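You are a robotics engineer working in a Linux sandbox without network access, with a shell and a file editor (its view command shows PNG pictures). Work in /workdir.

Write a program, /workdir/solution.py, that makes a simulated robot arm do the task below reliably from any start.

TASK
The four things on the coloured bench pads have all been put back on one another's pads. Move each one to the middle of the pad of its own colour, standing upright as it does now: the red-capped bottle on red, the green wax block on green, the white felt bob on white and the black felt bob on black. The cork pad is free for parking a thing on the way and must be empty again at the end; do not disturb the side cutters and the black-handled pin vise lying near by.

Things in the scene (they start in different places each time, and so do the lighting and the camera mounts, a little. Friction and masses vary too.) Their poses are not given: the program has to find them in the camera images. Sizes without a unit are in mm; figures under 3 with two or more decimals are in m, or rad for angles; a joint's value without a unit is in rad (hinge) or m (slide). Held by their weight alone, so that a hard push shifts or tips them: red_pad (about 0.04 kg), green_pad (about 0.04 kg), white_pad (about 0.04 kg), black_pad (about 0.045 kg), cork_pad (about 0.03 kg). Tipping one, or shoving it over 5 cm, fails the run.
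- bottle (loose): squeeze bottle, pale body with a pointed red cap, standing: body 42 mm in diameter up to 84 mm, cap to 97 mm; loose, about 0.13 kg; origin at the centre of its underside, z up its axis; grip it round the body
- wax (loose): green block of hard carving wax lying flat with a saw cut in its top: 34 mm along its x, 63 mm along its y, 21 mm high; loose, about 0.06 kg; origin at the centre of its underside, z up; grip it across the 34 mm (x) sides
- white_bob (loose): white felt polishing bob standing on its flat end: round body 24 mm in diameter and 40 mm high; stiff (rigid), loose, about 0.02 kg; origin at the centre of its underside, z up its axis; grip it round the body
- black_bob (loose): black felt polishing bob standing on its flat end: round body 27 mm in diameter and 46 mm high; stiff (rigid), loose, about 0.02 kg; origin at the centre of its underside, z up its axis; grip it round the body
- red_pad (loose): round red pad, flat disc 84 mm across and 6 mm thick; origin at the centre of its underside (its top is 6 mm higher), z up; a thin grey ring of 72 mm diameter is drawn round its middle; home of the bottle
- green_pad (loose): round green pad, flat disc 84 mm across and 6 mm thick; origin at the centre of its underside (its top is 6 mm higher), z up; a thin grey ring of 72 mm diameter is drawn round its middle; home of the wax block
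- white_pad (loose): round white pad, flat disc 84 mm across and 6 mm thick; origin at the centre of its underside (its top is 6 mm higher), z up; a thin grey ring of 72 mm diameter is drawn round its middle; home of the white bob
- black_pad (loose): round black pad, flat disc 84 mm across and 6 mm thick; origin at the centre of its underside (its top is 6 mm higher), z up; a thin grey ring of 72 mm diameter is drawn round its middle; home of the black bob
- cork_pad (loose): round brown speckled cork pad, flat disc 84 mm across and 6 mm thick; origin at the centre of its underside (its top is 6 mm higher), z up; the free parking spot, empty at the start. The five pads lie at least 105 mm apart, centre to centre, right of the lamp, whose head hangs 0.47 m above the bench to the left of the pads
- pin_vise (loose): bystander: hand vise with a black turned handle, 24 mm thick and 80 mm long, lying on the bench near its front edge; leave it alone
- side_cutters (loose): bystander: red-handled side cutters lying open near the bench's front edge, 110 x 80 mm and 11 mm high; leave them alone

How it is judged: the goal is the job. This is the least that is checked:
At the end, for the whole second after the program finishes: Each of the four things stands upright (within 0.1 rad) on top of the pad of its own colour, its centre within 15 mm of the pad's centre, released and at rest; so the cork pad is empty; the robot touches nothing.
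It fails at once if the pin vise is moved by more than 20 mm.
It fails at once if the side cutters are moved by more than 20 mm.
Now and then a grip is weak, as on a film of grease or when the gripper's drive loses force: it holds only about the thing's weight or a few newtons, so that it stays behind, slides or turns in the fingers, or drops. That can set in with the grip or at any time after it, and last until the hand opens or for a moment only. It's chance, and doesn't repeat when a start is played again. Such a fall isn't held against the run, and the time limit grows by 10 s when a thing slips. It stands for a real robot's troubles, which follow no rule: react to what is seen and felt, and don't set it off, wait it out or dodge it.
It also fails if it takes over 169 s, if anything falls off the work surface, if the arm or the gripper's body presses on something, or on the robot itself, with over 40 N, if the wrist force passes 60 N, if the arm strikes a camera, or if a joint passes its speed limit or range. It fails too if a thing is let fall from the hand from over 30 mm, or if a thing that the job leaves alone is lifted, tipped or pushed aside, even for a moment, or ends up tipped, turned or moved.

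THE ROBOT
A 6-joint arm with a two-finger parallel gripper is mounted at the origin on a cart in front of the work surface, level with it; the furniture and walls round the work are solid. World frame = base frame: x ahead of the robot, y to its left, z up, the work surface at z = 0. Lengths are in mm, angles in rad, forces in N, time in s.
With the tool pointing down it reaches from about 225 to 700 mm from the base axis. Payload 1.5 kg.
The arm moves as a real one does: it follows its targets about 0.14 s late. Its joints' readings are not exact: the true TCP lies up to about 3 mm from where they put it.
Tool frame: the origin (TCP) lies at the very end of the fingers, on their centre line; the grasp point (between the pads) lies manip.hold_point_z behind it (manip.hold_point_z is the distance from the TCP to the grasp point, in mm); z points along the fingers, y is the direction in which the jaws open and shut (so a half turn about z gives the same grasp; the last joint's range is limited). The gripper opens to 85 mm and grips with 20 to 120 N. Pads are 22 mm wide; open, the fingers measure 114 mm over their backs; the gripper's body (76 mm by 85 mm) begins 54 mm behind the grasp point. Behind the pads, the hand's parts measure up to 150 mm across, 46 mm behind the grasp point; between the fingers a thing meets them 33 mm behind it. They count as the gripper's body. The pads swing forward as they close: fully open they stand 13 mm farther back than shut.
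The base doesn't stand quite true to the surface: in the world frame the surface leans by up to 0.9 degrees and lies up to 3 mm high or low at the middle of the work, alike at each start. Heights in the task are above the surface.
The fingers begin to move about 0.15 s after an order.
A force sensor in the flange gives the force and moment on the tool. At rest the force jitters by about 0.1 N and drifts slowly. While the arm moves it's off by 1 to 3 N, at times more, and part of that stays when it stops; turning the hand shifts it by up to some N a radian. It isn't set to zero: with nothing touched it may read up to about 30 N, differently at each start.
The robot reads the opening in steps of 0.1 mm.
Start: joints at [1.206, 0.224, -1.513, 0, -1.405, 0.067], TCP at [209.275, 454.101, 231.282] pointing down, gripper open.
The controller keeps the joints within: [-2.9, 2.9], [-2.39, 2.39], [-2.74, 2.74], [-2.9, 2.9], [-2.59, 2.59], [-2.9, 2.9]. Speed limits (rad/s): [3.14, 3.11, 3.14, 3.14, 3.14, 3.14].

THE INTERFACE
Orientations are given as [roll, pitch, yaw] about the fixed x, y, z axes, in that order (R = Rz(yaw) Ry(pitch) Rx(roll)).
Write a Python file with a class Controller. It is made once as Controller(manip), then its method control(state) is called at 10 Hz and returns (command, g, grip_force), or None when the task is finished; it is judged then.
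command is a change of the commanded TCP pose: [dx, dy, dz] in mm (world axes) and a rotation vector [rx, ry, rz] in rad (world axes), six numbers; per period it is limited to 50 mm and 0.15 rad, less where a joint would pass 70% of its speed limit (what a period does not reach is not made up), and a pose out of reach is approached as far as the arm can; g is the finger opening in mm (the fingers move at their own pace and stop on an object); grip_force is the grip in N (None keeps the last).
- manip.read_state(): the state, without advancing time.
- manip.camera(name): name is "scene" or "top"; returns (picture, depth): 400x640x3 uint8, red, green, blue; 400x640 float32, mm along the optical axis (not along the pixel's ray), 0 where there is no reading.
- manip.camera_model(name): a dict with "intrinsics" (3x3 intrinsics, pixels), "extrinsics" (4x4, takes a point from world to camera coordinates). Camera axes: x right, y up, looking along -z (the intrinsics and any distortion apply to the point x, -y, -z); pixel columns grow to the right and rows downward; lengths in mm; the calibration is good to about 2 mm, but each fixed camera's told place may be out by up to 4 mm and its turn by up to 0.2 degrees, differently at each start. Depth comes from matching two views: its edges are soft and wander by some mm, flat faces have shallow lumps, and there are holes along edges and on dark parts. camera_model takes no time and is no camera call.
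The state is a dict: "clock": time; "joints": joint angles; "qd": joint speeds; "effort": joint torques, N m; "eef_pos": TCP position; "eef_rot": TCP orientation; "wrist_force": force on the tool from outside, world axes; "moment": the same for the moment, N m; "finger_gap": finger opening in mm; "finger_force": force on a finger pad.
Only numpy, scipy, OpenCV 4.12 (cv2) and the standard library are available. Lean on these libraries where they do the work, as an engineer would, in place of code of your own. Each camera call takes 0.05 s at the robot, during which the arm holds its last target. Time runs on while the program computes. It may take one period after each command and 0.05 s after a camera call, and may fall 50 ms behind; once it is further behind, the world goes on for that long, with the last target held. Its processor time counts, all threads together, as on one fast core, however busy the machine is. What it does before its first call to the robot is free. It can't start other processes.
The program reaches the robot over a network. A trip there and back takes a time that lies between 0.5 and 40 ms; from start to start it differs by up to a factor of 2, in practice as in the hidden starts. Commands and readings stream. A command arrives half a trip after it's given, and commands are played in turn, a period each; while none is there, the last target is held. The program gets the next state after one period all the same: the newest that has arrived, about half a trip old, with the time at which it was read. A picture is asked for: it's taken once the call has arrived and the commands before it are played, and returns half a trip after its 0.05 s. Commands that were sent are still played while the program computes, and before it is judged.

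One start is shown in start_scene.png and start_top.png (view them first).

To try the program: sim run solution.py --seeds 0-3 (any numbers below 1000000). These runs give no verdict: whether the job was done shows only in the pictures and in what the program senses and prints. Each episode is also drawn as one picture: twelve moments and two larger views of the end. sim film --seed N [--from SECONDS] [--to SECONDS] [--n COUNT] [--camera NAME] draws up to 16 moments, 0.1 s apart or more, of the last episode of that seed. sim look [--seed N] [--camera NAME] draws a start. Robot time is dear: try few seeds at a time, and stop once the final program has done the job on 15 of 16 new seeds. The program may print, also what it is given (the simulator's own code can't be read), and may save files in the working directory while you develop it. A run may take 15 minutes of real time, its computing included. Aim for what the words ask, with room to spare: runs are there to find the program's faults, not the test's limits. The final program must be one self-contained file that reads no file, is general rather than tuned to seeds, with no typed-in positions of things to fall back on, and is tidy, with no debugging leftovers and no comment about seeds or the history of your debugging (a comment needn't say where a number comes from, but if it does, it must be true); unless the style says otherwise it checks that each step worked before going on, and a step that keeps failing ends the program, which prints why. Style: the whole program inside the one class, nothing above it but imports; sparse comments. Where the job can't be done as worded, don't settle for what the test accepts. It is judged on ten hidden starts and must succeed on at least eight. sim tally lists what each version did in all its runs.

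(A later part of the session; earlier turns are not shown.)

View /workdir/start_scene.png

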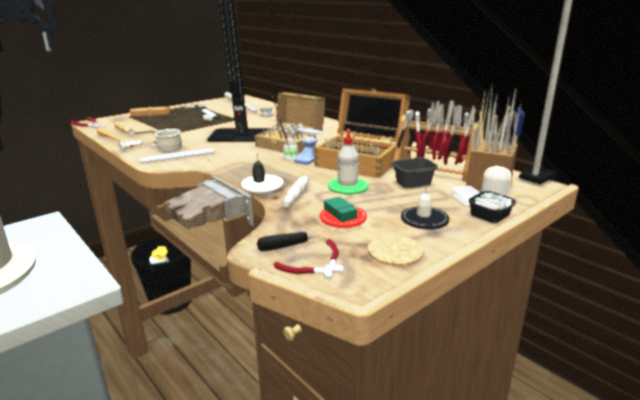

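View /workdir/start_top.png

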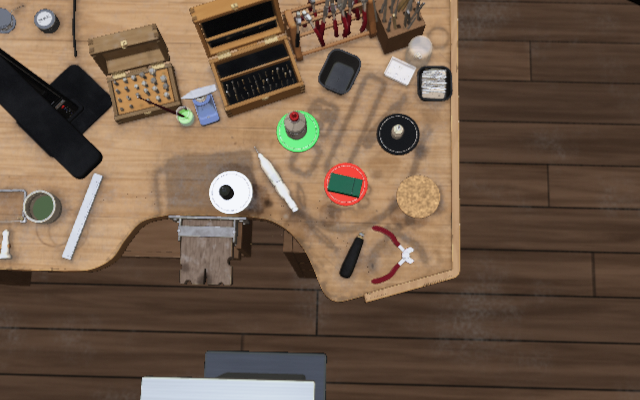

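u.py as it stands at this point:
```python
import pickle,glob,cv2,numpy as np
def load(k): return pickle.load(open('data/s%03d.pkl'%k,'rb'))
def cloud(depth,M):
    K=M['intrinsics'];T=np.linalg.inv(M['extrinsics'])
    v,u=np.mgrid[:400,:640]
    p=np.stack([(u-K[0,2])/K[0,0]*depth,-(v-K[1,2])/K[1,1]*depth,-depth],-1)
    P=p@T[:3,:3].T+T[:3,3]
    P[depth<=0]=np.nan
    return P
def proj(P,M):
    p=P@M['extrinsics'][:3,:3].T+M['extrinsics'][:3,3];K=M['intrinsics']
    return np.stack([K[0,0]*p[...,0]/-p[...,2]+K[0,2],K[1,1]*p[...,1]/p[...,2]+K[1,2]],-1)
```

```bash
cd /workdir; cat > solution.py <<'E'
import cv2
import numpy as np
from scipy.spatial import cKDTree
from scipy.spatial.transform import Rotation


class Controller:
    """Look, move one thing, look again, until every thing stands on its own pad.

    Planning is in bench coordinates: the top camera's x and y, and the height above the bench.
    A pose is a pair (position, rotation matrix).
    """

    # tips: height of the fingertips over the underside; outline: (height, radius) of round things
    THINGS = {
        'bottle': dict(pad='red', width=42, height=84, tips=47, side_grip=58,
                       outline=[(0, 21), (62, 21), (84, 10), (97, 9), (98, 4), (114, 1)]),
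        'wax': dict(pad='green', width=34, height=21, tips=4, length=63),
        'black bob': dict(pad='black', width=27, height=46, tips=11, side_grip=25,
                          outline=[(0, 13), (27, 13.5), (38, 10), (46, 4), (47, 1), (64, 1)]),
        'white bob': dict(pad='white', width=24, height=40, tips=8, side_grip=23,
                          outline=[(0, 11.5), (23, 12), (33, 9), (40, 4), (41, 1), (58, 1)]),
    }
    PAD_RADIUS, PAD_TOP = 42.0, 6.0
    CENTRED = 7.0
    GRIP_FORCE, TOUCH_FORCE, BUMP_FORCE = 30.0, 4.0, 25.0
    MAX_FAILURES = 5
    VIEW_RADIUS, VIEW_HEIGHT = 310.0, 160.0
    SHOULDER, UPPER_ARM, FOREARM, TOOL, ELBOW_SIDE, WRIST_SIDE = 261.6, 357.4, 425.5, 308.4, 12.6, 45.9
    MAP_ORIGIN, MAP_SIZE, CELL = np.array([200.0, -600.0]), (720, 1000), 4
    BLOCKED = 1e4
    UP = np.array([0.0, 0.0, 1.0])

    def __init__(self, manip):
        self.manip = manip
        self.models = {name: self.surface_points(spec) for name, spec in self.THINGS.items()}
        self.pads, self.things = {}, {}
        self.offset = np.zeros(3)
        self.offset_weight = np.eye(2) * 0.3
        self.opening = 85.0
        self.state = None
        self.steps = self.job()

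    def control(self, state):
        self.state = state
        try:
            return next(self.steps), self.opening, self.GRIP_FORCE
        except StopIteration:
            print('Done: all four things stand on their own pads.')
        except RuntimeError as reason:
            print('Stopped:', reason)
        return None

    # ---------------------------------------------------------------- the job

    def job(self):
        self.target = self.measured_pose()
        self.survey()
        yield from self.leave_start()
        yield from self.touch_bench()
        failures = dict.fromkeys(self.THINGS, 0)
        while move := self.next_move():
            name, pad = move
            trouble = yield from self.transfer(name, pad)
            yield from self.withdraw()
            expected = self.things[name][0]
            yield from self.look()
            if not trouble:
                self.learn_offset(name, expected)
                if not self.is_placed(name, pad):
                    trouble = f'it does not stand in the middle of the {pad} pad'
            if trouble:
                print(f'{name}: {trouble}')
                failures[name] += 1
                if failures[name] >= self.MAX_FAILURES:
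                    raise RuntimeError(f'moving the {name} keeps failing: {trouble}')

    def is_upright(self, name):
        return self.things[name][1][2, 2] > 0.9

    def is_placed(self, name, pad):
        distance = np.linalg.norm(self.things[name][0][:2] - self.pads[pad])
        return self.is_upright(name) and distance < self.CENTRED

    def is_free(self, pad, mover):
        return all(np.linalg.norm(self.points(name)[:, :2] - self.pads[pad], axis=1).min() > 42
                   for name in self.things if name != mover)

    def next_move(self):
        home = {name: spec['pad'] for name, spec in self.THINGS.items()}
        todo = [n for n in ('wax', 'black bob', 'white bob', 'bottle') if not self.is_placed(n, home[n])]
        if not todo:
            return None
        todo.sort(key=lambda name: any(self.is_placed(name, pad) for pad in self.pads))
        for name in todo:
            if self.is_free(home[name], name):
                return name, home[name]
        for name in todo:
            gaps = [np.linalg.norm(self.points(name)[:, :2] - self.pads[home[other]], axis=1).min()
                    for other in todo if other != name]
            if min(gaps, default=np.inf) <= 42 and self.is_free('cork', name):
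                return name, 'cork'
        raise RuntimeError('no free pad to move anything to')

    def transfer(self, name, pad):
        """Move one thing to a pad; returns what went wrong, or None."""
        spec = self.THINGS[name]
        pick, carry, place, held = self.plan_transfer(name, pad)
        self.opening = self.open_gap(name)
        approach = self.empty_route(pick)
        yield from self.travel(approach[:-1])
        if not (yield from self.lower(self.raised(pick, 8), 70)):
            return 'the fingers met something on the way down'
        if not (yield from self.lower(pick, 25)):
            yield from self.move([self.raised(self.pose(), 1.5)], 25)

        yield from self.set_fingers(0.0, 80)
        width = self.state['finger_gap']
        if abs(width - spec['width']) > 4:
            yield from self.set_fingers(self.open_gap(name), 80)
            return f'the fingers closed to {width:.0f} mm'

        def slipped():
            return abs(self.state['finger_gap'] - width) > 2.5

        kept = ((yield from self.move(carry[1:2], 60, slipped))
                and (yield from self.wait(3, slipped))
                and (yield from self.move(carry[2:-1], 110, slipped))
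                and (yield from self.wait(3, slipped)))
        if kept:
            yield from self.lower(self.raised(place, -1.5), 20, slipped)
            kept = not slipped()
            self.things[name] = self.compose(place, held)
        if not kept:
            yield from self.wait(3)
            position, turn = self.pose()
            self.things[name] = (np.r_[position[:2], self.PAD_TOP], np.eye(3))
            if self.state['finger_gap'] > 1.5:
                level = min(position[2], spec['height'])
                yield from self.lower((np.r_[position[:2], level], turn), 20)
        self.jaw_axis = place[1][:2, 1]
        yield from self.set_fingers(self.open_gap(name), 60)
        return None if kept else 'it slipped in the fingers'

    def learn_offset(self, name, expected):
        """The jaws centre a thing, so where it is seen afterwards tells the camera's error along them."""
        error = (expected - self.things[name][0])[:2] @ self.jaw_axis
        if self.is_upright(name) and abs(error) < 12:
            self.offset_weight += np.outer(self.jaw_axis, self.jaw_axis)
            self.offset[:2] += np.linalg.solve(self.offset_weight, self.jaw_axis * error)

    def leave_start(self):
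        """Draw the arm in and swing it round in front of the lamp."""
        start = self.pose()[0]
        middle = np.mean(list(self.pads.values()), axis=0)
        angles = np.linspace(np.arctan2(start[1], start[0]) - 0.2, np.arctan2(middle[1], middle[0]), 7)
        arc = [(np.r_[self.VIEW_RADIUS * np.cos(a), self.VIEW_RADIUS * np.sin(a), self.VIEW_HEIGHT],
                self.tool_turn(a)) for a in angles]
        self.view = arc[-1]
        self.opening = 0.0
        yield from self.travel(arc)

    def touch_bench(self):
        """Feel for the empty cork pad to tie the camera's heights to the arm's."""
        spot = (np.r_[self.pads['cork'], self.PAD_TOP], self.view[1])
        yield from self.travel(self.empty_route(self.raised(spot, 12)))
        if (yield from self.lower(self.raised(spot, -12), 12)):
            raise RuntimeError('the cork pad was not felt where it was seen')
        self.offset[2] = self.pose()[0][2] - self.PAD_TOP
        yield from self.move([self.raised(spot, 20)], 100)

    def withdraw(self):
        route = self.empty_route(self.view)
        yield from self.travel(route[:2], 120)
        yield from self.travel(route[2:])

    # ---------------------------------------------------------------- motion

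    def measured_pose(self):
        return np.array(self.state['eef_pos']), Rotation.from_euler('xyz', self.state['eef_rot']).as_matrix()

    def bench_shift(self, position):
        return self.offset + self.UP * (self.plane @ np.r_[position[:2], 1])

    def pose(self):
        return self.target[0] - self.bench_shift(self.target[0]), self.target[1]

    def force(self):
        return np.array(self.state['wrist_force'])

    def aim(self, position, turn):
        command = np.r_[position - self.target[0], Rotation.from_matrix(turn @ self.target[1].T).as_rotvec()]
        self.target = position, turn
        return command

    def wait(self, periods, stop=None):
        for _ in range(periods):
            yield np.zeros(6)
            if stop and stop():
                return False
        return True

    def move(self, poses, speed, stop=None, ramp=4):
        """Pass smoothly through the poses; False if `stop` fired on the way."""
        poses = [self.pose()] + list(poses)
        legs = [self.interpolate(a, b, np.linspace(0, 1, 21)[bool(i):])
                for i, (a, b) in enumerate(zip(poses, poses[1:]))]
        positions, turns = (np.concatenate(part) for part in zip(*legs))
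        joint_steps = np.abs(np.diff(self.arm(positions, turns)[0], axis=0)).max(axis=1)
        turn_steps = Rotation.from_matrix(turns[1:] @ turns[:-1].swapaxes(1, 2)).magnitude()
        times = np.r_[0, np.cumsum(np.max([np.linalg.norm(np.diff(positions, axis=0), axis=1) / speed,
                                           joint_steps / 1.2, turn_steps / 1.0], axis=0) + 1e-6)]
        ticks = np.linspace(0, times[-1], int(times[-1] * 10) + 2)
        table = np.c_[positions, turns.reshape(-1, 9)]
        table = np.array([np.convolve(np.pad(np.interp(ticks, times, column), ramp - 1, 'edge'),
                                      np.ones(ramp) / ramp, 'valid') for column in table.T]).T
        resting_force = self.force()
        for row in table[1:]:
            yield self.aim(row[:3] + self.bench_shift(row), Rotation.from_matrix(row[3:].reshape(3, 3)).as_matrix())
            if stop and stop():
                return False
            if np.linalg.norm(self.force() - resting_force) > self.BUMP_FORCE:
                yield self.aim(*self.measured_pose())
                raise RuntimeError('the hand ran into something')
        return True

    def travel(self, poses, speed=280):
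        for _ in range(3):
            yield from self.move(poses, speed)
            yield from self.wait(3)
            position, turn = self.measured_pose()
            twist = Rotation.from_matrix(turn @ self.target[1].T).magnitude()
            if np.linalg.norm(position - self.target[0]) < 3 and twist < 0.02:
                return
            yield from self.wait(4)
            self.target, poses = self.measured_pose(), poses[-1:]
        raise RuntimeError('the arm does not reach its target')

    def lower(self, pose, speed, stop=None):
        """Go down to a pose; False if the hand touched something first, and then it stays there."""
        readings = [self.force()[2]] * 3
        threshold = self.TOUCH_FORCE * (1 if speed < 40 else 2)

        def touched():
            readings.append(self.force()[2])
            return readings[-1] - np.median(readings[-12:-2]) > threshold or bool(stop and stop())

        if (yield from self.move([pose], speed, touched, 2)) and (yield from self.wait(2, touched)):
            return True
        yield self.aim(np.r_[self.target[0][:2], self.measured_pose()[0][2]], self.target[1])
        yield from self.wait(2)
        return False

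    def set_fingers(self, gap, speed):
        self.opening = self.state['finger_gap']
        gaps = [np.inf] * 4
        for _ in range(30):
            self.opening += np.clip(gap - self.opening, -speed / 10, speed / 10)
            yield np.zeros(6)
            gaps.append(self.state['finger_gap'])
            if len(gaps) > 8 and np.ptp(gaps[-3:]) < 0.3:
                break
        self.opening = gap
        if gap > 0 and self.state['finger_gap'] < gap - 8:
            raise RuntimeError('the fingers do not open')

    # ---------------------------------------------------------------- geometry

    @staticmethod
    def tool_turn(yaw, lean=0.0):
        """Tool pointing down, then leant about the jaw axis so that it points towards `yaw`."""
        return Rotation.from_euler('xyz', [np.pi, -lean, yaw]).as_matrix()

    @staticmethod
    def compose(a, b):
        return a[0] + a[1] @ b[0], a[1] @ b[1]

    @staticmethod
    def inverse(pose):
        return -pose[1].T @ pose[0], pose[1].T

    def raised(self, pose, height):
        return pose[0] + self.UP * height, pose[1]

    @staticmethod
    def interpolate(a, b, shares):
        twist = Rotation.from_matrix(b[1] @ a[1].T).as_rotvec()
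        return (a[0] + np.outer(shares, b[0] - a[0]),
                Rotation.from_rotvec(np.outer(shares, twist)).as_matrix() @ a[1])

    def open_gap(self, name):
        return self.THINGS[name]['width'] + 32.0

    @staticmethod
    def pad_setback(gap):
        return 13 * (gap / 85) ** 2.7

    @staticmethod
    def surface_points(spec):
        if 'outline' not in spec:
            half = np.array([spec['width'], spec['length'], spec['height']]) / 2
            grid = np.stack(np.meshgrid(*[np.linspace(-h, h, int(2 * h)) for h in half]), -1).reshape(-1, 3)
            return grid[(np.abs(grid) == half).any(axis=1)] + [0, 0, half[2]]
        heights, radii = np.array(spec['outline'], float).T
        rings = [(0, r) for r in np.arange(0.5, radii[0])]
        rings += [(z, np.interp(z, heights, radii)) for z in np.arange(0, heights[-1], 0.8)]
        return np.array([(r * np.cos(a), r * np.sin(a), z) for z, r in rings
                         for a in np.linspace(0, 2 * np.pi, int(6 * r) + 3, endpoint=False)])

    def points(self, name, pose=None):
        position, turn = pose or self.things[name]
        return self.models[name] @ turn.T + position

    def hand_points(self, gap):
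        """Outline of the hand in the tool frame; rows are (half x, half y, distance behind the TCP)."""
        back, inner = self.pad_setback(gap), gap / 2
        rows = [(11, inner + side, back + z) for side in (0, 14) for z in (0, 18, 37)]
        rows += [(18, inner + 32, back + 52), (18, 72, 85), (18, inner, 56), (0, 0, 73), (18, 20, 73),
                 (30, 43, 80), (38, 0, 85), (38, 43, 120), (38, 0, 120), (38, 43, 170), (25, 25, 240)]
        return np.unique([(sx * x, sy * y, -z) for x, y, z in rows for sx in (-1, 1) for sy in (-1, 1)], axis=0)

    def arm(self, positions, turns):
        """Joint angles for tool poses, and the centres of 34 mm balls that cover wrist and forearm."""
        def dot(a, b):
            return (a * b).sum(axis=1)

        tool, jaw = turns[:, :, 2], turns[:, :, 1]
        wrist = positions - self.TOOL * tool
        axis = np.cross(self.UP, wrist)
        for _ in range(6):
            axis /= np.linalg.norm(axis, axis=1, keepdims=True) + 1e-9
            end = wrist + self.WRIST_SIDE * axis
            out = np.sqrt(np.maximum(dot(end[:, :2], end[:, :2]) - self.ELBOW_SIDE ** 2, 1))
            rise = end[:, 2] - self.SHOULDER
            q1 = np.arctan2(end[:, 1], end[:, 0]) - np.arctan2(self.ELBOW_SIDE, out)
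            bend = np.arccos(np.clip((out ** 2 + rise ** 2 - self.UPPER_ARM ** 2 - self.FOREARM ** 2)
                                     / (2 * self.UPPER_ARM * self.FOREARM), -1, 1))
            q2 = np.arctan2(out, rise) - np.arctan2(self.FOREARM * np.sin(bend),
                                                    self.UPPER_ARM + self.FOREARM * np.cos(bend))
            pitch = q2 + bend
            forearm = np.c_[np.sin(pitch) * np.cos(q1), np.sin(pitch) * np.sin(q1), np.cos(pitch)]
            axis = np.cross(forearm, tool)
        axis /= np.linalg.norm(axis, axis=1, keepdims=True) + 1e-9
        left = np.c_[-np.sin(q1), np.cos(q1), 0 * q1]
        q4 = np.arctan2(-dot(axis, np.cross(left, forearm)), dot(axis, left))
        q5 = -np.arccos(np.clip(dot(forearm, tool), -1, 1))
        q6 = np.arctan2(dot(jaw, np.cross(axis, tool)), -dot(jaw, axis))
        balls = [wrist + side * axis for side in (10, 55, 98)] + [wrist + 98 * axis - 18 * forearm]
        balls += [end - back * forearm for back in (60, 100, 140, 190, 260)]
        return np.c_[q1, q2, -bend, q4, q5, q6], np.stack(balls, axis=1)

    # ---------------------------------------------------------------- planning

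    def cells(self, points):
        index = ((points[..., :2] - self.MAP_ORIGIN) // self.CELL).astype(int)
        return tuple(np.clip(index[..., i], 0, self.MAP_SIZE[i] // self.CELL - 1) for i in (0, 1))

    def height_map(self, points):
        heights = np.zeros([size // self.CELL for size in self.MAP_SIZE], np.float32)
        np.maximum.at(heights, self.cells(points), points[:, 2])
        return heights

    def distance_to(self, mask):
        return cv2.distanceTransform((~mask).astype(np.uint8), cv2.DIST_L2, 5) * self.CELL

    def clearance_field(self, without=None):
        """Distance to the nearest thing or piece of clutter, in layers of height, up to 24 mm."""
        heights = self.clutter
        for name in self.things:
            if name != without:
                heights = np.maximum(heights, self.height_map(self.points(name)))
        layers = np.array([self.distance_to(heights > max(z, 8)) for z in range(0, 240, self.CELL)]).clip(0, 24) ** 2
        field = layers.copy()
        for k in range(1, 6):
            np.minimum(field[k:], layers[:-k] + (k * self.CELL) ** 2, out=field[k:])
        return np.sqrt(field)

    def pose_costs(self, positions, turns, body, field):
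        joints, balls = self.arm(positions, turns)
        points = np.concatenate([body @ turns.swapaxes(1, 2) + positions[:, None], balls[:, :3] - 50 * self.UP], 1)
        layer = np.clip(points[..., 2] // self.CELL, 0, len(field) - 1).astype(int)
        clear = field[(layer, *self.cells(points))].min(axis=1)
        headroom = self.overhead.query(balls, distance_upper_bound=70)[0].min(axis=1) - 34
        unreachable = ((joints[:, 2] > -0.3) | (joints[:, 2] < -2.6) | (np.abs(joints[:, 3]) > 2.4)
                       | (joints[:, 4] > -0.4) | (joints[:, 4] < -2.4) | (np.abs(joints[:, 5]) > 2.7))
        blocked = unreachable | (headroom < 5) | (points[..., 2].min(axis=1) < -1)
        return (np.maximum(2.2 - clear / 10, 0) ** 3 + 100 * (clear < 4)
                + 2 * np.maximum(2.5 - headroom / 10, 0) ** 3 + self.BLOCKED * blocked)

    def leg_costs(self, legs, body, field, load=None):
        shares = np.linspace(0, 1, 14)
        starts, ends = (np.array([leg[i][0] for leg in legs]) for i in (0, 1))
        positions = (starts[:, None] + shares[:, None] * (ends - starts)[:, None]).reshape(-1, 3)
        turns = np.tile(self.interpolate(*legs[0], shares)[1], (len(legs), 1, 1))
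        costs = self.pose_costs(positions, turns, body, field)
        if load is not None:
            # A load may drop: keep it low, and over bare bench or pads.
            bottom = (turns[:, 2] @ load.T).min(axis=1) + positions[:, 2]
            costs += np.maximum(bottom - 45, 0) / 20 + np.maximum(35 - bottom, 0) / 5
            costs += self.drop_risk[self.cells(positions)]
        lengths = np.linalg.norm(ends - starts, axis=1) / 100
        return costs.reshape(len(legs), -1).mean(axis=1) * (lengths + 0.2) + 0.3 * lengths

    def route(self, start, goal, body, field, lifts, load=None):
        """Cheapest way up from start, across by one via point and down to goal: (cost, five poses)."""
        middle, turn = (part[0] for part in self.interpolate(start, goal, [0.5]))
        side = np.cross(self.UP, goal[0] - start[0])
        side /= np.linalg.norm(side) + 1e-6
        vias = [(middle + side * aside + self.UP * lift, turn)
                for lift in lifts for aside in (0, -30, 30, -65, 65, -110, 110)]
        total, hovers = 0, []
        for end in (start, goal):
            above = [end] if end is self.view else [self.raised(end, lift) for lift in lifts]
            across = self.leg_costs([(hover, via) for hover in above for via in vias], body, field, load)
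            costs = across.reshape(len(above), -1) + self.leg_costs([(end, h) for h in above], body, field)[:, None]
            total = total + costs.min(axis=0)
            hovers.append([above[i] for i in costs.argmin(axis=0)])
        best = int(np.argmin(total))
        return total[best], [start, hovers[0][best], vias[best], hovers[1][best], goal]

    def empty_route(self, goal):
        start = self.pose()
        if np.linalg.norm(start[0] - self.view[0]) < 15:
            start = self.view
        cost, poses = self.route(start, goal, self.hand_points(self.opening), self.clearance_field(),
                                 (10, 30, 50, 70, 95, 130))
        if cost > self.BLOCKED / 100:
            raise RuntimeError('no clear way for the hand')
        return poses

    def grasp_options(self, name, pad):
        """Yields (pick pose, place pose, extra cost)."""
        spec = self.THINGS[name]
        position, turn = self.things[name]
        spot = np.r_[self.pads[pad], self.PAD_TOP]
        if self.is_upright(name):
            lift = self.UP * (spec['tips'] - self.pad_setback(spec['width']))
            ahead = np.arctan2(position[1] + spot[1], position[0] + spot[0])
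            if 'outline' in spec:
                pairs = [(ahead + a, 0) for a in np.arange(-3, 4) * np.pi / 6]
            else:
                along = np.arctan2(turn[1, 1], turn[0, 1])
                pairs = [(along + flip, spin) for flip in (0, np.pi) for spin in (0, -0.7, 0.7, -1.4, 1.4)]
            for yaw, spin in pairs:
                yield ((position + lift, self.tool_turn(yaw)), (spot + lift, self.tool_turn(yaw + spin)),
                       0.3 * abs(spin) + 0.1 * (1 - np.cos(yaw - ahead)))
            return
        # A fallen thing is gripped with the hand leaning over its head and stood up by a quarter turn.
        heading = np.arctan2(-turn[1, 2], -turn[0, 2])
        reach = self.manip.hold_point_z - self.pad_setback(spec['width'])
        for lean in np.radians([15, 25, 35, 45, 55]):
            tool = self.tool_turn(heading, lean)
            centre = position + turn[:, 2] * spec['side_grip']
            lowest = reach * np.cos(lean) + 11 * np.sin(lean) + 3
            centre[2] += max(lowest - spec['width'] / 2, 4)
            pick = centre + reach * tool[:, 2], tool
            held = self.compose(self.inverse(pick), (position, turn))
            for yaw in np.arange(12) * np.pi / 6:
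                place = self.compose((spot, Rotation.from_euler('z', yaw).as_matrix()), self.inverse(held))
                for flip in (np.eye(3), np.diag([-1.0, -1.0, 1.0])):
                    yield ((pick[0], pick[1] @ flip), (place[0], place[1] @ flip),
                           2 * abs(lean - (0.5 if name == 'bottle' else 0.7))
                           + 0.5 * Rotation.from_matrix(place[1] @ tool.T).magnitude())

    def plan_transfer(self, name, pad):
        spec = self.THINGS[name]
        field = self.clearance_field(without=name)
        self.drop_risk = self.edge_risk + (1 - field[3] / 24) * 1.5
        options = list(self.grasp_options(name, pad))
        ends = [self.raised(pose, lift) for option in options for pose in option[:2] for lift in (0, 20, 45)]
        costs = self.pose_costs(*map(np.array, zip(*ends)), self.hand_points(self.open_gap(name)), field)
        costs = costs.reshape(len(options), -1).mean(axis=1) * 2 + [option[2] for option in options]
        # Lifted this far, the fingers are clear of a thing that stayed behind.
        lift = spec['height'] - spec['tips'] + 6 if self.is_upright(name) else 45
        lifts = max(lift, 32) + np.array([0, 20, 45, 90])
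        plans = []
        for i in np.argsort(costs)[:7]:
            pick, place, _ = options[i]
            held = self.compose(self.inverse(pick), self.things[name])
            load = self.points(name, held)[::len(self.models[name]) // 60]
            cost, carry = self.route(pick, place, np.r_[self.hand_points(spec['width']), load], field, lifts, load)
            plans.append((cost + costs[i], pick, carry, place, held))
        best = min(plans, key=lambda plan: plan[0])
        if best[0] > self.BLOCKED / 100:
            raise RuntimeError(f'no clear way to move the {name} to the {pad} pad')
        return best[1:]

    # ---------------------------------------------------------------- vision

    def project(self, points):
        world = points + self.UP * (points[..., :2] @ self.plane[:2] + self.plane[2])[..., None]
        pixels = (world - self.eye) @ self.to_pixel.T
        return pixels[..., :2] / pixels[..., 2:]

    def capture(self, count):
        """Mean picture and the point seen in each pixel (NaN where there is no depth)."""
        frames = [self.manip.camera('top') for _ in range(count)]
        depths = np.array([frame[1] for frame in frames])
        seen = (depths > 0).sum(axis=0)
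        depth = np.where(seen > 0, depths.sum(axis=0) / np.maximum(seen, 1), np.nan)
        return np.mean([frame[0] for frame in frames], axis=0, dtype=np.float32), self.eye + self.rays * depth[..., None]

    def heights(self, cloud):
        height = (cloud[..., 2] - cloud[..., :2] @ self.plane[:2] - self.plane[2]).astype(np.float32)
        valid = np.isfinite(height).astype(np.float32)
        filled = cv2.blur(np.nan_to_num(height), (7, 7)) / np.maximum(cv2.blur(valid, (7, 7)), 1e-3)
        return np.where(valid > 0, height, filled)

    def pixel_points(self, height):
        """Bench coordinates of each pixel's ray at the given height."""
        normal = np.r_[-self.plane[:2], 1]
        reach = (height + self.plane[2] - self.eye @ normal) / (self.rays @ normal)
        points = self.eye + self.rays * reach[..., None]
        points[..., 2] = height
        return points

    @staticmethod
    def grow(image, pixels):
        kernel = cv2.getStructuringElement(cv2.MORPH_ELLIPSE, (2 * pixels + 1,) * 2)
        return cv2.dilate(image.astype(np.float32), kernel).astype(image.dtype)

    def survey(self):
        """First look, with the arm out of view: bench plane, pads, things and everything that stays put."""
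        camera = self.manip.camera_model('top')
        extrinsics = np.array(camera['extrinsics'])
        self.eye = np.linalg.inv(extrinsics)[:3, 3]
        self.to_pixel = np.array(camera['intrinsics']) @ np.diag([1, -1, -1]) @ extrinsics[:3, :3]
        self.rays = np.dstack([*np.meshgrid(np.arange(640), np.arange(400)), np.ones((400, 640))]) \
            @ np.linalg.inv(self.to_pixel).T
        picture, cloud = self.capture(6)

        near = cloud[(np.abs(cloud[..., 2]) < 20) & (np.hypot(cloud[..., 0], cloud[..., 1]) < 760)][::4]
        design, inliers = np.c_[near[:, :2], np.ones(len(near))], np.ones(len(near), bool)
        for tolerance in (8, 5, 4, 3, 3, 3):
            self.plane = np.linalg.lstsq(design[inliers], near[inliers, 2], rcond=None)[0]
            inliers = np.abs(design @ self.plane - near[:, 2]) < tolerance
        height = self.heights(cloud)
        self.ground = self.pixel_points(self.PAD_TOP / 2)[..., :2]
        radius = np.linalg.norm(self.ground, axis=2)
        self.workspace = (radius > 380) & (radius < 790) & (self.ground[..., 0] > 280)
        self.wood = np.median(picture[self.workspace & (np.abs(height) < 3)], axis=0)
        grid = np.dstack([*np.indices(self.MAP_SIZE), np.full(self.MAP_SIZE, self.PAD_TOP / 2)])
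        grid[..., :2] += self.MAP_ORIGIN
        self.map_pixels = self.project(grid).astype(np.float32)

        self.find_pads(picture, height)
        self.bare_picture, self.bare_height = np.full_like(picture, self.wood), np.zeros_like(height)
        pad_distance = np.min([np.linalg.norm(self.ground - centre, axis=2) for centre in self.pads.values()], axis=0)
        covered = self.find_things(picture, height, pad_distance < 58)
        if covered is None:
            raise RuntimeError(f'the {self.missing} is not on any pad')
        covered |= pad_distance < self.PAD_RADIUS + 5
        self.bare_picture = np.where(covered[..., None], self.wood, picture)
        bare = cv2.medianBlur(np.where(covered, 0, height).astype(np.float32), 3)
        self.bare_height = self.grow(np.where(bare > 6, bare, 0), 1)

        points = self.pixel_points(bare)
        lamp = bare > 200
        self.clutter = self.height_map(points[(bare > 7) & ~self.grow(lamp, 6)])
        shade = points[lamp & (bare > self.grow(bare, 3) - 25)]
        self.overhead = cKDTree(np.r_[shade, shade - 15 * self.UP])
        bench = cv2.remap(bare, self.map_pixels[::self.CELL, ::self.CELL], None, cv2.INTER_NEAREST, borderValue=-99)
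        self.edge_risk = 6 * np.clip(1 - self.distance_to(bench < -15) / 50, 0, 1)

    def look(self):
        for _ in range(3):
            picture, cloud = self.capture(5)
            height = self.heights(cloud)
            self.find_pads(picture, height)
            if self.find_things(picture, height, self.workspace & ~self.grow(height > 140, 8)) is not None:
                return
            yield from self.wait(10)
        raise RuntimeError(f'the {self.missing} is nowhere to be seen')

    def find_pads(self, picture, height):
        red, green, blue = picture.transpose(2, 0, 1)
        speckle = cv2.blur(np.abs(green - cv2.medianBlur(green, 5)).clip(0, 12), (3, 3)) / self.wood[1]
        low = (height > -6) & (height < 16)
        masks = {'red': red > 2.1 * green,
                 'green': green > 1.15 * red,
                 'white': (blue > 0.8 * red) & (green > 1.2 * self.wood[1]),
                 'black': picture.max(axis=2) < 0.55 * self.wood[0]}
        masks['cork'] = ((speckle / 0.04).clip(0, 1) + (height / 6).clip(0, 1)) / 2 \
            * ((red > 1.3 * blue) & ~masks['red'] & ~masks['black'])
        radius = np.hypot(*np.mgrid[-52:53, -52:53])
        rim, outside = (radius > 30) & (radius < self.PAD_RADIUS), (radius >= self.PAD_RADIUS) & (radius < 52)
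        kernel = (rim / rim.sum() - outside / outside.sum()).astype(np.float32)
        for colour, mask in masks.items():
            known = colour in self.pads
            corner = (self.pads[colour] - self.MAP_ORIGIN).astype(int) - 100 if known else np.zeros(2, int)
            corner = np.maximum(corner, 0)
            size = (201, 201) if known else self.MAP_SIZE
            pixels = self.map_pixels[corner[0]:corner[0] + size[0], corner[1]:corner[1] + size[1]]
            flat = cv2.remap((mask * (low & self.workspace)).astype(np.float32), pixels, None, cv2.INTER_LINEAR)
            scores = cv2.matchTemplate(flat, kernel, cv2.TM_CCORR)
            if scores.max() > (0.25 if colour == 'cork' else 0.4):
                self.pads[colour] = self.MAP_ORIGIN + corner + 52 + np.unravel_index(scores.argmax(), scores.shape)
            elif not known:
                raise RuntimeError(f'the {colour} pad is not to be seen')

    def find_things(self, picture, height, region):
        """Fit every thing's pose; returns the pixels they cover, or None if one is missing."""
        backdrop, floor = self.bare_picture.copy(), self.bare_height.copy()
        for centre in self.pads.values():
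            distance = np.hypot(self.ground[..., 0] - centre[0], self.ground[..., 1] - centre[1])
            backdrop[distance < self.PAD_RADIUS] = np.median(picture[(distance > 28) & (distance < 40)], axis=0)
            floor[distance < self.PAD_RADIUS] = self.PAD_TOP
        relief = np.clip(height - floor, 0, 120) * region
        change = np.linalg.norm(picture - backdrop, axis=2) * region
        green = picture[..., 1] > 1.25 * picture[..., 0]
        dark = (picture.max(axis=2) < 0.55 * self.wood[0]) & ~green
        looks = {'bottle': ~green & ~dark, 'wax': green, 'black bob': dark, 'white bob': ~green & ~dark}
        covered = np.zeros_like(region)
        for name, spec in self.THINGS.items():
            blob = cv2.GaussianBlur(relief * looks[name] * ~covered, (0, 0), spec['width'] / 7)
            row, column = np.clip(np.unravel_index(blob.argmax(), blob.shape), 50, (349, 589))
            window = np.s_[row - 50:row + 51, column - 50:column + 51]
            core = (blob[window] > 0.8 * blob.max()) & looks[name][window]
            if not core.any():
                self.missing = name
                return None
            contrast = np.linalg.norm(backdrop[window] - np.median(picture[window][core], axis=0), axis=2)
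            outline = (2.4 * change[window] / (contrast + 1) - 1).clip(-1, 1) * (contrast / 60 - 0.3).clip(0, 1)
            free = ~covered[window] & self.grow(looks[name][window], 3)
            layers = np.dstack([relief[window] * free, np.where(free, outline, -1)]).astype(np.float32)
            match, pose = self.fit(name, layers, np.array([column - 50, row - 50]))
            if match < 0.5:
                self.missing = name
                return None
            self.things[name] = pose
            pixels = np.rint(self.project(self.points(name))).astype(int).clip(0, (639, 399))
            shape = np.zeros_like(region)
            shape[pixels[:, 1], pixels[:, 0]] = True
            covered |= self.grow(shape, 3)
        return covered

    def fit(self, name, layers, corner):
        """Best resting pose for a thing, upright or fallen, and how well it matches (1 is a full match)."""
        spec = self.THINGS[name]
        centre = self.ground[corner[1] + 50, corner[0] + 50]

        def attempt(fallen, yaw, spot):
            on_pad = min(np.linalg.norm(spot - pad) for pad in self.pads.values()) < self.PAD_RADIUS
            support = self.PAD_TOP * on_pad
            turn = Rotation.from_euler('yz', [fallen * np.pi / 2, yaw]).as_matrix()
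            origin = np.r_[spot, support] + fallen * (self.UP * spec['width'] - turn[:, 2] * spec['height']) / 2
            gain, match, shift = self.match(self.points(name, (origin, turn)), support, layers, corner)
            return gain, match, fallen, yaw, spot + shift, (origin + np.r_[shift, 0], turn)

        if 'outline' in spec:
            guesses = [(False, 0)] + [(True, yaw) for yaw in np.arange(16) * np.pi / 8]
        else:
            guesses = [(False, yaw) for yaw in np.arange(10) * np.pi / 10]
        fits = sorted((attempt(fallen, yaw, centre) for fallen, yaw in guesses), key=lambda f: -f[0])
        finalists = [fits[0]]
        if fits[0][2]:
            finalists.append(attempt(True, fits[0][3] + np.pi, fits[0][4]))
        for step in (0.12, 0.06, 0.03):
            finalists = [max((attempt(fallen, yaw + turn, spot) for turn in (0, -step, step)), key=lambda f: f[0])
                         for _, _, fallen, yaw, spot, _ in finalists]
        best = max(finalists, key=lambda f: f[0])
        return best[1], best[5]

    def match(self, points, support, layers, corner):
        """Slide the relief and outline of a point model over the measured ones: (gain, match, shift in mm)."""
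        pixels = self.project(points) - corner
        low = np.floor(pixels.min(axis=0)).astype(int) - 3
        size = np.ceil(pixels.max(axis=0)).astype(int) + 4 - low
        fine = np.floor((pixels - low + 0.5) * 2).astype(int)
        drawn = np.zeros(size[::-1] * 2, np.float32)
        np.maximum.at(drawn, (fine[:, 1], fine[:, 0]), (points[:, 2] - support + 0.1).astype(np.float32))
        drawn = cv2.morphologyEx(drawn, cv2.MORPH_CLOSE, np.ones((3, 3)))
        relief, outline = (cv2.resize(image, tuple(size), interpolation=cv2.INTER_AREA)
                           for image in (drawn, (drawn > 0).astype(np.float32)))
        relief = cv2.GaussianBlur(relief, (0, 0), 1.0)
        energy = (relief ** 2).sum()
        overlap = cv2.matchTemplate(layers[..., 0], relief, cv2.TM_CCORR)
        gains = (2 * overlap - energy) / 100 + 3 * cv2.matchTemplate(layers[..., 1], outline, cv2.TM_CCORR)
        row, column = np.add(np.unravel_index(gains[1:-1, 1:-1].argmax(), np.subtract(gains.shape, 2)), 1)
        peak = np.array([column, row], float)
        for i, (before, at, after) in enumerate((gains[row, column - 1:column + 2], gains[row - 1:row + 2, column])):
            peak[i] += np.clip((after - before) / (2 * (2 * at - before - after) + 1e-6), -0.5, 0.5)
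        middle = points.mean(axis=0)
        scale = (self.project(middle + np.eye(3)[:2]) - self.project(middle)).T
        return gains[row, column], (2 * overlap[row, column] - energy) / energy, np.linalg.solve(scale, peak - low)
E
cat > off.py <<'E'
from u import *
import time,sys
from solution import Controller
class M:
    hold_point_z=18.7
    def __init__(s,d): s.d=d;s.i=0
    def camera(s,n): s.i+=1; return s.d[n][s.i%len(s.d[n])]
    def camera_model(s,n): return s.d[n+'_model']
def draw(c,img):
    im=cv2.resize(img[...,::-1],None,fx=3,fy=3,interpolation=2)
    f=lambda p:np.rint(((c.project(p)+.5)*3-.5)).astype(np.int32)
    a=np.linspace(0,6.28,40)
    for n,p in c.pads.items():
        cv2.polylines(im,[f(np.c_[p[0]+42*np.cos(a),p[1]+42*np.sin(a),a*0+3])],1,(255,255,0));cv2.putText(im,n,tuple(f(np.r_[p[0]-55,p[1]+20,0]).tolist()),0,.6,(255,255,0))
    for n in c.things:
        m=np.zeros(im.shape[:2],np.uint8);q=f(c.points(n));m[q[:,1],q[:,0]]=1;m=cv2.morphologyEx(m,cv2.MORPH_CLOSE,np.ones((5,5)))
        cv2.drawContours(im,cv2.findContours(m,0,1)[0],-1,(255,0,255));cv2.putText(im,n,tuple(f(c.things[n][0]+[45,30,0]).tolist()),0,.6,(255,0,255))
    return im
if __name__=='__main__':
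  ims=[]
  for k in range(12):
    d=load(k);c=Controller(M(d));c.state=d['state'];t=time.process_time()
    of=c.fit;ms=[]
    def fit(*a): r=of(*a);ms.append(round(float(r[0]),2));return r
    c.fit=fit
    c.survey();t1=time.process_time();th=dict(c.things)
    list(c.look());t2=time.process_time()
    print(k,round(t1-t,2),round(t2-t1,2),ms,[np.round(th[n][0]-c.things[n][0],1)[:2].tolist() for n in th],[c.is_upright(n) for n in th].count(True))
    ims.append(cv2.resize(draw(c,d['top'][0][0])[230:730,570:1370],None,fx=.8,fy=.8))
  cv2.imwrite('m.png',np.vstack([np.hstack(ims[i:i+3]) for i in range(0,12,3)]))
E
OMP_NUM_THREADS=1 python3 off.py
```

View /workdir/m.png

```text
0 1.58 0.59 [0.87, 0.7, 0.73, 0.78, 0.87, 0.69, 0.72, 0.78] [[0.1, 0.1], [0.0, -0.0], [0.1, -0.1], [0.1, -0.2]] 4
1 1.25 0.65 [0.84, 0.74, 0.61, 0.83, 0.85, 0.76, 0.63, 0.82] [[0.1, 0.1], [-0.0, -0.0], [-0.1, 0.0], [-0.0, 0.2]] 4
2 1.9 1.02 [0.56, 0.84, 0.7, 0.86, 0.55, 0.84, 0.71, 0.88] [[0.1, 0.1], [-0.1, -0.0], [-0.0, 0.1], [-0.1, 0.0]] 4
3 1.58 0.69 [0.82, 0.98, 0.77, 0.73, 0.82, 0.99, 0.77, 0.71] [[-0.2, -0.1], [0.1, -0.0], [0.1, -0.2], [-0.0, 0.1]] 4
4 1.81 1.07 [0.72, 0.85, 0.73, 0.51, 0.72, 0.82, 0.71, 0.54] [[0.0, 0.0], [0.2, 0.1], [0.0, -0.3], [0.2, 0.0]] 4
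Traceback (most recent call last):
  File "/workdir/off.py", line 26, in <module>
    c.survey();t1=time.process_time();th=dict(c.things)
    ~~~~~~~~^^
  File "/workdir/solution.py", line 551, in survey
    raise RuntimeError(f'the {self.missing} is not on any pad')
RuntimeError: the wax is not on any pad
```

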